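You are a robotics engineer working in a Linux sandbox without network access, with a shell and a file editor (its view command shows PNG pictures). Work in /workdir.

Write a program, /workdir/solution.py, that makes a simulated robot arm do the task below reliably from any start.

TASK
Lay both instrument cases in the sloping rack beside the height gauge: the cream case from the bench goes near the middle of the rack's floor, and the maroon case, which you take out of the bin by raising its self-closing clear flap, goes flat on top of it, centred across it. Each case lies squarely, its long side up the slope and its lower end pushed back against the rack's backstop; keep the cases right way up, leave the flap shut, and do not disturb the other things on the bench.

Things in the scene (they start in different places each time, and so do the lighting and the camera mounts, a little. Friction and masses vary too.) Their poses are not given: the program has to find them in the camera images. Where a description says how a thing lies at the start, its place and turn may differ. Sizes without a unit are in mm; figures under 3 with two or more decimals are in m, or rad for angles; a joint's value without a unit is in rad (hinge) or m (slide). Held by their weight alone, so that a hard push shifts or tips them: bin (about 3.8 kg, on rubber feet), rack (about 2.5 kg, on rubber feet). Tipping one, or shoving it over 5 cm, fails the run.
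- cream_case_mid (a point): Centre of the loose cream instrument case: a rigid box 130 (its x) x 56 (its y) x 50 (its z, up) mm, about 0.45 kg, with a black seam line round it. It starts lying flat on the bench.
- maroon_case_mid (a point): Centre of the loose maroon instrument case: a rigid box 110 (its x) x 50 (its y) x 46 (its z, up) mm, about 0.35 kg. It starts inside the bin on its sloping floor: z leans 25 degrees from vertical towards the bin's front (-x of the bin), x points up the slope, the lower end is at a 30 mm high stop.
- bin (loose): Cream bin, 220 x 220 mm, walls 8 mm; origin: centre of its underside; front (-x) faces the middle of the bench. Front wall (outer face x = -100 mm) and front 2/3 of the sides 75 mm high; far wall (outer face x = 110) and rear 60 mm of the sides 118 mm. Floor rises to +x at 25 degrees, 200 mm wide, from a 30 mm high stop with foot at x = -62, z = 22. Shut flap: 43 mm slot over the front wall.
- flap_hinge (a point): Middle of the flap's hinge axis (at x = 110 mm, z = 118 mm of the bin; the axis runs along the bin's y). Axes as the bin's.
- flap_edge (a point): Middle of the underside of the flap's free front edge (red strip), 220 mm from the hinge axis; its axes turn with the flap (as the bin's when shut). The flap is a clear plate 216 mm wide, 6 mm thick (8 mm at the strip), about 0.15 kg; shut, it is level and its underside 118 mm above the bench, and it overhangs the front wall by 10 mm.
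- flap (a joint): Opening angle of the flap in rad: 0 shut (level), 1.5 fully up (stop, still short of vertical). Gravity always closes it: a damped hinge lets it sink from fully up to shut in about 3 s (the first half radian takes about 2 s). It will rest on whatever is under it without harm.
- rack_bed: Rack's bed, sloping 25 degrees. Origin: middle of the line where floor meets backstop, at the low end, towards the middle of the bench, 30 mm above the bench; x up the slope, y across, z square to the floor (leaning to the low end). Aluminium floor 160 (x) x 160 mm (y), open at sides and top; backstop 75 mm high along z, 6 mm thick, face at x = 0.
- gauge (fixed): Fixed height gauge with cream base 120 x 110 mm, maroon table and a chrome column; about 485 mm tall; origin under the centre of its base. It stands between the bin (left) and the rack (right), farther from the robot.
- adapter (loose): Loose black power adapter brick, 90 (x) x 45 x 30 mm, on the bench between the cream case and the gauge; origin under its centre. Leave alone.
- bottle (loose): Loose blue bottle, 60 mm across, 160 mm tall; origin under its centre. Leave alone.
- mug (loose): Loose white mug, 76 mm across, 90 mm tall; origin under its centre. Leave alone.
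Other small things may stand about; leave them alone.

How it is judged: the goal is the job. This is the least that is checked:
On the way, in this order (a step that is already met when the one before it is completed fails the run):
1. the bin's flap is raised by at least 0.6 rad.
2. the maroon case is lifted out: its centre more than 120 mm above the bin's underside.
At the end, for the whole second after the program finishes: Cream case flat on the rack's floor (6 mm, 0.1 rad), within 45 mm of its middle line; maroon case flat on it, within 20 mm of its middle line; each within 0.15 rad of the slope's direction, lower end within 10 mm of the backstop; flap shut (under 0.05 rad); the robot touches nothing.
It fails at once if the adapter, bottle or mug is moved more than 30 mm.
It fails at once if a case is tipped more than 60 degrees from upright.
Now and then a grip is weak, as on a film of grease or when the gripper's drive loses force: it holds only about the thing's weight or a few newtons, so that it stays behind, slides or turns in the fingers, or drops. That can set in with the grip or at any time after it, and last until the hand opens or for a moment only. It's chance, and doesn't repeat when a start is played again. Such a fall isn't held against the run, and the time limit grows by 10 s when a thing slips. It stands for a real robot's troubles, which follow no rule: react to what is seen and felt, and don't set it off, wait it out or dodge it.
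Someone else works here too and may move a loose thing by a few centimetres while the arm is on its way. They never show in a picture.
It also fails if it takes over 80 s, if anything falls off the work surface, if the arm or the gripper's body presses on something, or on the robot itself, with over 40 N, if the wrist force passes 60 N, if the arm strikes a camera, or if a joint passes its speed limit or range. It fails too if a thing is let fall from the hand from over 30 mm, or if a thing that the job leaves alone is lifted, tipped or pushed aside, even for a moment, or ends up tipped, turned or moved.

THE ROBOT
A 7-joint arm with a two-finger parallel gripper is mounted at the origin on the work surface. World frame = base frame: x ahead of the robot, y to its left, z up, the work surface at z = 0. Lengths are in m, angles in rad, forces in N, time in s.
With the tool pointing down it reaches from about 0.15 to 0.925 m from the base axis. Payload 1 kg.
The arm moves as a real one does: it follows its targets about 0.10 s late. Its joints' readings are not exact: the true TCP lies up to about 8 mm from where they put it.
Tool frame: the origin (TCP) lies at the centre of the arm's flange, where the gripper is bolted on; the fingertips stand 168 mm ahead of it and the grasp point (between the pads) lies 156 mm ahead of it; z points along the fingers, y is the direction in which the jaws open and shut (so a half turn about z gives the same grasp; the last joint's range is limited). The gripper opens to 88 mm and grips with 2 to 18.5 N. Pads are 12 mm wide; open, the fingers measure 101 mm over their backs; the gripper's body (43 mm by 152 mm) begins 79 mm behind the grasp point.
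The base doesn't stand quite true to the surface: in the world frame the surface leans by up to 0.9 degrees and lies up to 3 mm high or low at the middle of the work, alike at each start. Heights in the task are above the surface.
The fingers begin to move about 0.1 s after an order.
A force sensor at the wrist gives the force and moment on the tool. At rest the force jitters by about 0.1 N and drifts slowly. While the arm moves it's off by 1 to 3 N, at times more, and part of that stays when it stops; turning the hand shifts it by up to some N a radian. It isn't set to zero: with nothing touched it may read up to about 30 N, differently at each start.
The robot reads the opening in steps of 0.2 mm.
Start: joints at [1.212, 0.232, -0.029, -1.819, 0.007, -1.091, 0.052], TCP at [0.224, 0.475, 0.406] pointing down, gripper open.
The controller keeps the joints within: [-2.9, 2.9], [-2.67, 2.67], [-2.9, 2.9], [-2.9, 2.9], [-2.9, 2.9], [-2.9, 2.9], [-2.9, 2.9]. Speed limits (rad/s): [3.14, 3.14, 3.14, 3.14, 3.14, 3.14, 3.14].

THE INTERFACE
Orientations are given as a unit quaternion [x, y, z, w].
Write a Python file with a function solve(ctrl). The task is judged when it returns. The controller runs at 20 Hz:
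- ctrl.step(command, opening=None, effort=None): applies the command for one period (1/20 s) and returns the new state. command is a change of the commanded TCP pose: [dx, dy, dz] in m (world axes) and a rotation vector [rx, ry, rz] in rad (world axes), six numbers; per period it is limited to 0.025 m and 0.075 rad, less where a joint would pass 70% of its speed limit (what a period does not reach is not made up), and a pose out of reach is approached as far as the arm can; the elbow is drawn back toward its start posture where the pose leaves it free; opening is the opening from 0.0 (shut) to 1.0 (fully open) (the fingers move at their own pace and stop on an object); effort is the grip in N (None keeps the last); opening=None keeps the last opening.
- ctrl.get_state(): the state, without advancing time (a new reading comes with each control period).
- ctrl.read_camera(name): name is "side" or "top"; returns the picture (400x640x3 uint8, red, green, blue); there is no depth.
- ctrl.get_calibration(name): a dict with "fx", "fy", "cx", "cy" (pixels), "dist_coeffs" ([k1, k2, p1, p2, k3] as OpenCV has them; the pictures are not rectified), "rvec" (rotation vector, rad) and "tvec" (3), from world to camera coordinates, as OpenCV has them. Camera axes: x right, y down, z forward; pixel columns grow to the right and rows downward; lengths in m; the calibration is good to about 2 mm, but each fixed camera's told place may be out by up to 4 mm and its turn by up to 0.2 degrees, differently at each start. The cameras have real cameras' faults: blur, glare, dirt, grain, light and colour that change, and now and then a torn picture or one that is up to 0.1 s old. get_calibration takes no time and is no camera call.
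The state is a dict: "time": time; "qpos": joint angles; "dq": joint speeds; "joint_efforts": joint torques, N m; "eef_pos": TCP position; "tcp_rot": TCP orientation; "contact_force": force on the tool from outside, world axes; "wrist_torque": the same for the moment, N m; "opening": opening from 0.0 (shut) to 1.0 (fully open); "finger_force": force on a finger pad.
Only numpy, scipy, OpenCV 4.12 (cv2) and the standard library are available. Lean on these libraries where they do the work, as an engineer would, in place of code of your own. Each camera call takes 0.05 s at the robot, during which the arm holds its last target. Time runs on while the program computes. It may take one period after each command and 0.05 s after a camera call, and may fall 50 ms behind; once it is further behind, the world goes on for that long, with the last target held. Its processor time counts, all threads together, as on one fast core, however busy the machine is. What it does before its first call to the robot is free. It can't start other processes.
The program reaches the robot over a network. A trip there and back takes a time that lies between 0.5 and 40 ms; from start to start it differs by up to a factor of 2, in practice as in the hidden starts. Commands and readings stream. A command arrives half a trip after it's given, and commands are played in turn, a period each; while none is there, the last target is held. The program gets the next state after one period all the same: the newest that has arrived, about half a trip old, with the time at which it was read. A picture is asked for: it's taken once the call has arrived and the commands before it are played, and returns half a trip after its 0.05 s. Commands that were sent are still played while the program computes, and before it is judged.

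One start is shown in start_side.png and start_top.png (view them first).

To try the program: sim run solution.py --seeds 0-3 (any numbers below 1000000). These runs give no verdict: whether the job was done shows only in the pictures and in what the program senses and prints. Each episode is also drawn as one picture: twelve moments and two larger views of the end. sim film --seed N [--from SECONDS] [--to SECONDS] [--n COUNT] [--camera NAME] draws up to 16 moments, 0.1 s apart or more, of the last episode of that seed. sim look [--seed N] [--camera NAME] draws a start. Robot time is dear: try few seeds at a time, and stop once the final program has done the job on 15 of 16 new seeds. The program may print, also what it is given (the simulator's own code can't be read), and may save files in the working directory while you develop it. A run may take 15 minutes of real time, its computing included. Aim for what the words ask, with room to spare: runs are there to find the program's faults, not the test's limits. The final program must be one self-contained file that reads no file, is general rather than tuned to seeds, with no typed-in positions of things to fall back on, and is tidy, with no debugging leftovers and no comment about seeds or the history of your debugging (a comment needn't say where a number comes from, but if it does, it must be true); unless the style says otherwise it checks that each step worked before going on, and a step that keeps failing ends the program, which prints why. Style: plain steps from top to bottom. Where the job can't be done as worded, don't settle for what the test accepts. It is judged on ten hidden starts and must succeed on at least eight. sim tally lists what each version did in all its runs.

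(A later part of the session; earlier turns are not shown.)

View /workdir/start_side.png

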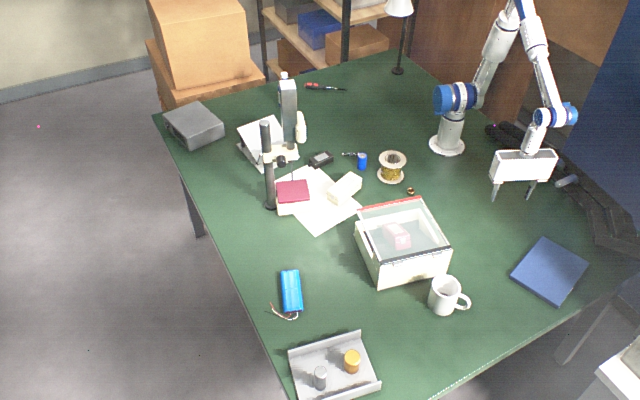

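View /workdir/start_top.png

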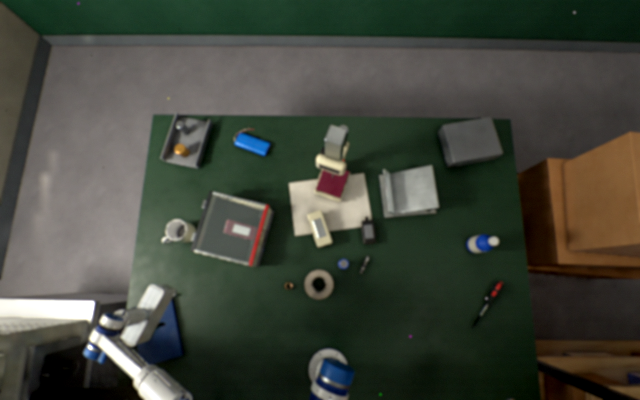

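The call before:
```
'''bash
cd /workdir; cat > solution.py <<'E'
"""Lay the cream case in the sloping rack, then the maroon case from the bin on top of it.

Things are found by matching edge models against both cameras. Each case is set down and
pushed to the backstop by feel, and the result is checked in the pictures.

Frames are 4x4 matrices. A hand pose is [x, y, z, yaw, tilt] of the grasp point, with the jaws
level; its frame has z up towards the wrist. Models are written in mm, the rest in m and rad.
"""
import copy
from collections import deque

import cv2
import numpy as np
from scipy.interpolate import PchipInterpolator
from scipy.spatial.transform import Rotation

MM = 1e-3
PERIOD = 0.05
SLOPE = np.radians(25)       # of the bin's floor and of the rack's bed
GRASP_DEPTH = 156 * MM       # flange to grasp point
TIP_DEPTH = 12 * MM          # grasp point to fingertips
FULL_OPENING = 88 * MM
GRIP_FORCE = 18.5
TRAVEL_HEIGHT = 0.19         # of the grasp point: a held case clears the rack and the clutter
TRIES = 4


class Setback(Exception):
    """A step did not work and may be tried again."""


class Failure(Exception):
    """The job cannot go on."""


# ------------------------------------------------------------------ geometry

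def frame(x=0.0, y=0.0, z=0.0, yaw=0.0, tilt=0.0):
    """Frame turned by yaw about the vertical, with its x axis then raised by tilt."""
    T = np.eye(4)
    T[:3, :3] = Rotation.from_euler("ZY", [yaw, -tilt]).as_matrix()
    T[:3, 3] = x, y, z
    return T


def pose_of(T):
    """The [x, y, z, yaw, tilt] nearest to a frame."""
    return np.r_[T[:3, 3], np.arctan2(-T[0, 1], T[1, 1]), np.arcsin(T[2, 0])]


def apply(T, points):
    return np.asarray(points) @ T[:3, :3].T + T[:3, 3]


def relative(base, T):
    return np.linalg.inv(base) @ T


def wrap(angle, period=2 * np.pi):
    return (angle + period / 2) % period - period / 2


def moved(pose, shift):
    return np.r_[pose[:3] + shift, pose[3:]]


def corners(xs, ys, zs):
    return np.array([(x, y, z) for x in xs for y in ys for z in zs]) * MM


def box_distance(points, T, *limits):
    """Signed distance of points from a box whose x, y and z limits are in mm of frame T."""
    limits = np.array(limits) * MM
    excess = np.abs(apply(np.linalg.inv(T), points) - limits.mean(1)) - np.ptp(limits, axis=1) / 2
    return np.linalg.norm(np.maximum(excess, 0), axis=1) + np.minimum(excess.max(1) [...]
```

View /workdir/pics/c.png

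```text
0 [11.8  3.1  6.3  4.   4.8] 0.94 [ 2.  -1.8 -0.6] [ 0.8 -1.3 -0.1] [3.9 0.2 0. ] [-0.5 -0.7 -1.4] [-0.3  0.4  2.6]
1 [10.4  4.   7.   5.7  4.3] 0.91 [ 0.3 -2.8 -0.6] [-0.4  0.5 -0.1] [ 0.3  0.  -1.1] [ 2.2  3.4 -0.9] [-0.1 -2.5  0. ]
2 [10.5  4.   9.4  6.6  4.8] 0.97 [-1.5 -1.7  0.1] [-0.4  6.7  0.2] [-0.4 -1.   0.6] [ 0.6 -1.2  0.1] [-1.3 -3.6 -0.5]
3 [11.9  3.7  4.6  4.3  5. ] 0.87 [ 1.8 -0.9 -0.1] [-2.1  1.  -1.4] [3.3 0.2 0.1] [-0.2  0.1 -0.1] [ 0.4 -2.7 -0.6]
4 [11.   4.1  8.4  4.1  4.8] 0.94 [-1.3 -0.3 -0.2] [-1.2  1.4  0.1] [-0.1  1.9  3. ] [-0.7 -2.2  0.2] [-2.2 -3.2 -2. ]
5 [11.   4.   7.6  3.3  5.1] 0.93 [-0.6 -0.7 -0.2] [-0.5  1.6  0.1] [ 0.9  0.  -0.4] [-0.5 -0.6 -0.1] [-1.3 -2.7 -0.3]
6 [10.3  3.7  6.5  4.2  4.3] 0.86 [-0.4 -1.5  0. ] [-0.5  0.6  0.2] [-0.6 -1.7 -0.6] [ 0.5  0.2 -0.5] [-2.9  2.3  1.7]
7 [11.7  3.7 10.   4.6  5. ] 0.91 [-0.9 -0.9  0.2] [-0.7  0.8 -0.1] [-0.3 -0.5 -0.6] [ 0.1 -0.9  0.4] [-0.7 -0.2 -0. ]
8 [11.6  3.6  8.4  5.7  5. ] 0.98 [ 3.4 -0.7 -0.2] [1.8 0.7 0.5] [1.3 0.  0.6] [ 0.3  0.  -0.4] [1.9 4.1 0.4]
9 [10.2  3.4  5.9  2.5  3.5] 0.85 [ 1.5 -6.4 -0.8] [-2.   2.4  0.8] [ 1.2 -3.6 -0.9] [-0.5 -5.4 -0.5] [ 1.8 -2.6 -0.6]
10 [10.6  3.4  7.7  4.1  4.8] 0.87 [ 0.9 -2.4  0. ] [ 2.7  1.4 -1. ] [ 1.2 -3.7 -0.4] [-1.1 -2.5 -0.8] [-0.5  1.   0.6]
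11 [8.4 3.5 6.  2.7 3.3] 0.83 [-0.2 -0.3  0.1] [ 0.1 -1.  -0.1] [-1.5 -1.1 -1.3] [ 1.3 -0.7  0.7] [0.2 4.7 0.1]
12 [12.4  3.5  5.7  4.9  5.2] 0.89 [-0.5 -1.   0.2] [ 1.1 -1.3  0.1] [0.6 1.8 0.5] [ 0.6  0.7 -0.3] [ 0.7 -1.6  2.2]
13 [11.3  3.9  8.5  7.6  4.9] 0.88 [ 2.8 -1.7 -0.1] [ 2.7 -1.2 -0.3] [ 1.9 -1.2  0.3] [ 0.1  0.3 -0.6] [ 1.1 -3.9 -0.5]
14 [11.9  3.6  6.6  6.3  4.7] 0.90 [-0.2  0.3  0. ] [-0.1 -0.5 -0.4] [-0.5  0.2 -0.1] [-0.2 -0.2  0. ] [-0.4 -2.7 -0.3]
15 [12.4  3.4  6.7  4.3  5. ] 0.84 [ 1.  -2.1  0.1] [-0.1 -0.6  1.6] [ 0.6 -0.4  0.2] [ 0.4  1.4 -0.1] [ 2.6 -1.2 -1.3]
16 [11.8  3.5  9.3  3.2  4.9] 0.89 [-1.1 -1.  -0. ] [-0.9 -1.8  0.4] [-1.6  0.5 -0.2] [ 0.7  1.2 -1.2] [-5.1  0.1  1.8]
17 [10.5  3.6  7.5  3.5  5. ] 0.90 [-2.8  1.6  0. ] [-4.2 -2.3 -0.1] [-2.9  4.6 -0.1] [ 2.   2.4 -0.6] [-3.5 -1.7 -0.7]
18 [9.3 3.5 7.1 2.1 3.8] 0.89 [-2.6 -7.3 -0.5] [-0.1  4.2  0.3] [ -8.9 -79.  104.2] [-0.3 -0.3 -0.1] [-0.9 -4.5  0.6]
19 [10.8  3.5  8.7  4.6  4.9] 0.84 [-2.7 -0.1 -0.1] [-0.1  0.1 -0.6] [-1.2  1.3 -0.7] [ 0.8 -0.7  0.4] [-1.5 -1.8 -0.4]
20 [12.1  4.1 10.1  5.9  4.9] 1.04 [-0.7 -0.1 -0.2] [-0.4  0.9 -0.5] [-1.9  0.1 -0.1] [ 1.  -0.3 -0.1] [-0.8 -2.9 -0.4]
21 [11.2  3.9  3.2  4.4  4.7] 0.93 [ 1.6 -0.6 -0.3] [-3.6  2.1  1. ] [1.1 2.8 0.5] [-0.7 -0.5  0. ] [ 0.4 -3.2  0.1]
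22 [10.3  3.7  8.7  3.5  4.7] 0.93 [ 0.6 -1.1  0.5] [-0.3  0.6  0.1] [ 0.  -0.   0.4] [-0.7  0.4 -0.7] [1.4 4.  1.8]
23 [11.8  4.2  5.4  3.8  4.9] 0.88 [ 0.2 -1.6  0. ] [ 1.8  1.2 -0.8] [-0.   0.5  0.6] [ 0.3  0.3 -0.6] [0.9 0.1 0.6]
24 [8.5 3.3 6.4 4.8 4.9] 0.91 [-0.1  5.7  0.1] [-1.2  0.5  0.2] [-2.1  0.7  0.5] [ 2.2  0.3 -0.3] [-0.2 -1.4 -1.1]
25 [12.1  3.9  9.4  5.5  4.9] 0.90 [-28.    3.7   0.1] [ 0.5 -1.3 -0.4] [-0.7 -3.1 -0.7] [ 0.2  0.4 -0.4] [-0.3  1.7  1.3]
26 [10.2  3.5  8.4  5.2  5. ] 0.82 [-0.2 -0.4  0.7] [-2.3 -0.4 -0.5] [ 1.7  0.1 -0.3] [2.6 0.8 0.5] [5.  2.6 0.7]
27 [10.3  4.1  6.2  4.1  4.9] 0.83 [ 3.6 -1.3 -0.3] [0.4 2.2 1. ] [ 0.  -0.2  3.6] [-0.4  1.3 -0.3] [ 0.3 -5.1  1.1]
28 [12.4  4.1 10.3  5.   5. ] 0.93 [-1.2 -1.3  0.2] [-1.3  1.9  0.7] [-0.7  0.9  0.6] [-0.4  0.3  0.1] [1.  2.5 1.3]
29 [12.1  3.7 10.   5.3  4.9] 0.88 [ 0.6 -1.7 -0.3] [0.7 0.7 0.1] [ 0.5 -2.   0.8] [ 0.1 -0.1 -0.6] [ 0.2 -2.8 -0.9]
30 [11.8  3.5  7.5  4.6  5.3] 0.93 [-0.3 -0.2  0.1] [-0.8 -0.2 -0.6] [-1.   0.8 -0.6] [ 0.6  1.5 -0.4] [-3.2 -0.1  0.4]
31 [8.8 3.4 7.9 4.9 3.9] 0.89 [ 8.2 -1.2  0. ] [-0.6 -2.5 -1.6] [ 2.6 -2.7 -0.2] [-4.3 -0.8 -0.8] [-0.2  4.7 -1.3]
32 [12.1  3.9  7.   5.5  5. ] 0.97 [-2.9  0.8 -0.3] [-0.1  0.3 -0.4] [ 0.2  0.5 -0.4] [0.7 1.2 0.2] [-2.5 -1.  -0. ]
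33 [12.1  3.3  4.9  6.2  4.8] 0.94 [ 0.1 -1.6  0.1] [-0.2  1.6  0.3] [ 0.3  0.4 -0. ] [-0.4  0.5 -0.7] [-1.   1.1  1.5]
34 [10.6  3.6  8.4  3.9  4.5] 0.91 [ 2.4 -1.8  0.3] [2.1 1.4 0.4] [ 3.1 -1.3  0.1] [-1.2 -0.7 -1. ] [-1.  -4.5 -6.2]
35 [12.9  4.3 10.6  4.7  5.5] 0.93 [ 1.8 -1.2 -0.3] [ 0.6 -1.   0.1] [  0.8   1.9 180.5] [-0.6 -0.6  0.1] [-0.1 -3.3 -0.6]
36 [11.2  3.6  6.6  3.8  5.2] 0.91 [ 1.1  0.2 -0.5] [-0.9 -1.2  0.5] [ 0.8 -0.1  0.3] [ 0.2 -0.3  0.4] [-0.5 -0.2  0.6]
37 [10.6  3.2  3.5  4.5  3. ] 0.93 [-0.1 -0.8  0.1] [-6.8  0.7  0.8] [ 0.2 -0.5 -0.5] [0.8 0.8 0.2] [ 1.9 -1.1  0.4]
38 [12.8  3.9  7.8  5.4  5.5] 0.96 [ 1.3 -2.2 -0.1] [-0.4 -1.1  0.6] [-0.5 -1.2  0. ] [ 0.3 -1.3 -0.9] [-1.1 -1.7 -0.8]
39 [12.4  3.3  5.5  5.7  4.9] 0.96 [ 0.3 -0.4 -0.3] [ 0.8 -0.2 -0.9] [-0.  -0.   0.3] [-0.1  0.3  0.2] [-0.8  1.  -1.7]
40 [9.4 3.7 8.4 3.9 4.3] 1.02 [-1.2 -1.9 -0.5] [-1.4  1.1  0.3] [-2.5 -2.1  0.6] [-1.  -2.5  0.4] [-1.4  2.7  1.4]
41 [10.   3.7  7.3  4.4  4.7] 0.97 [2.2 3.3 0. ] [-1.  -3.   0.6] [ 1.   1.2 -0.5] [-1.2  2.2  0.4] [ 0.5 -3.1  0.6]
42 [12.5  3.6  6.   6.9  4.9] 0.90 [ 0.8 -1.7 -0.2] [-0.  -0.7  0.8] [ 0.7 -0.4  0.2] [-0.5 -1.2 -0.2] [ 0.3 -0.8 -1.5]
43 [12.7  3.7  8.2  5.7  5.2] 0.97 [ 0.2 -1.   0. ] [-0.1  1.  -0.2] [ 0.1 -0.5 -0.4] [-0.5 -1.9  0.7] [-0.5 -0.4 -0.4]
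44 [11.4  3.5  5.8  4.6  4.5] 1.01 [ 1.9 -0.6 -0.7] [-2.5 -1.3  0. ] [ 2.3  0.5 -1.2] [-0.8 -0.4  0.2] [-0.  -1.6  0.2]
45 [10.3  3.9  7.6  3.6  3.1] 0.88 [ 2.5 -1.9  0.1] [-0.7 -1.   0.9] [ 2.  -0.6 -0.2] [-1.   0.6 -0.2] [ 1.7 -1.1  1.3]
46 [11.4  4.2  7.8  5.4  4.6] 0.97 [ 1.9 -1.5  0.2] [-2.5  2.2  1.4] [ 1.2 -0.2  0.9] [-1.3 -3.6 -0.3] [-0.2 -5.1 -1.3]
47 [12.4  4.3  8.   6.6  4.6] 0.99 [ 0.6 -1.4 -0.2] [ 1.6 -0.  -0.2] [ 0.9 -1.3  0.1] [-0.9  0.3 -0.6] [ 0.1 -1.7 -0.2]
48 [11.1  3.7  7.   2.6  5.1] 0.97 [ 2.4 -2.8  0.2] [-1.2 -0.6  1.2] [ 3.3 -3.7  0.6] [-0.4 -1.   0.2] [ 1.8 -3.3 -0.9]
49 [12.3  3.9  8.5  5.3  5.2] 0.94 [ 1.1 -1.5  0.2] [-0.6  0.2  0.6] [-0.3  0.3  0.4] [-0.7 -2.2  0.2] [-2.1 -3.7 -0.4]
50 [9.5 3.5 9.  5.4 4.4] 0.88 [ 1.4 -2.5  0.3] [-1.1  3.1  0.5] [ 3.1 -1.5 -1.1] [-0.1 -1.9 -0.2] [ 1.3 -3.1  0.2]
51 [9.9 4.  8.4 5.3 3.7] 0.78 [ 1.4 -0.5 -0. ] [ 0.1 -0.3  0.6] [ 1.3  2.8 -0.1] [-1.   0.1 -1. ] [ 0.  -2.8  0.3]
52 [10.2  3.6  5.2  5.6  4.8] 0.90 [-0.3 -1.4 -0.2] [ 2.   1.2 -0.5] [ 0.5  2.  -0.6] [-1.9 -4.1  0.1] [-3.2  0.8  2.8]
53 [11.5  3.5  6.7  3.7  5.2] 0.88 [ 2.7 -1.5  0.2] [2.  1.6 0.7] [0.4 1.1 1.5] [ 0.6 -0.1  0.2] [0.1 0.9 0.9]
54 [8.9 4.  9.5 3.6 3.5] 1.01 [ 3.7 -8.2  0.1] [ 3.5  2.2 -0. ] [ 3.3 -5.9  0.4] [ 5.4 -0.5 -1.5] [ 3.3  3.  -0. ]
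55 [11.2  3.4  7.6  5.4  5. ] 0.99 [-1.4 -1.  -0.1] [ 3.6  0.4 -0.7] [-4.4 -0.6  0.4] [ 1.2 -2.1  0.7] [-2.   0.7  0. ]
56 [8.1 2.8 5.1 2.8 3.5] 0.93 [ 3.2 -6.2 -0.5] [  2.9 -10.4  -0.2] [ 2.4 -4.2 -1.3] [ 0.  -2.4 -2.3] [-0.9  5.7  1.9]
57 [11.3  3.6  8.8  4.7  4.7] 0.87 [ 0.2 -0.2 -0.3] [-0.6  1.3  0.4] [-0.9 -1.2 -0.2] [ 0.8  0.9 -0.3] [-1.  -2.4  0.9]
58 [11.3  3.2  5.7  4.7  4.3] 0.85 [-0.1 -1.9  0.2] [-0.9  1.1  0.9] [-1.1 -1.7 -1. ] [-1.5 -2.6  0.5] [-0.2 -1.2  0.7]
59 [11.4  3.6  9.   7.   5. ] 0.86 [ 2.8 -2.4 -0.4] [ 1.4 -0.9 -0.3] [ 2.1 -3.4 -0. ] [-0.8 -0.7 -1.2] [1.1 1.7 0.6]
```

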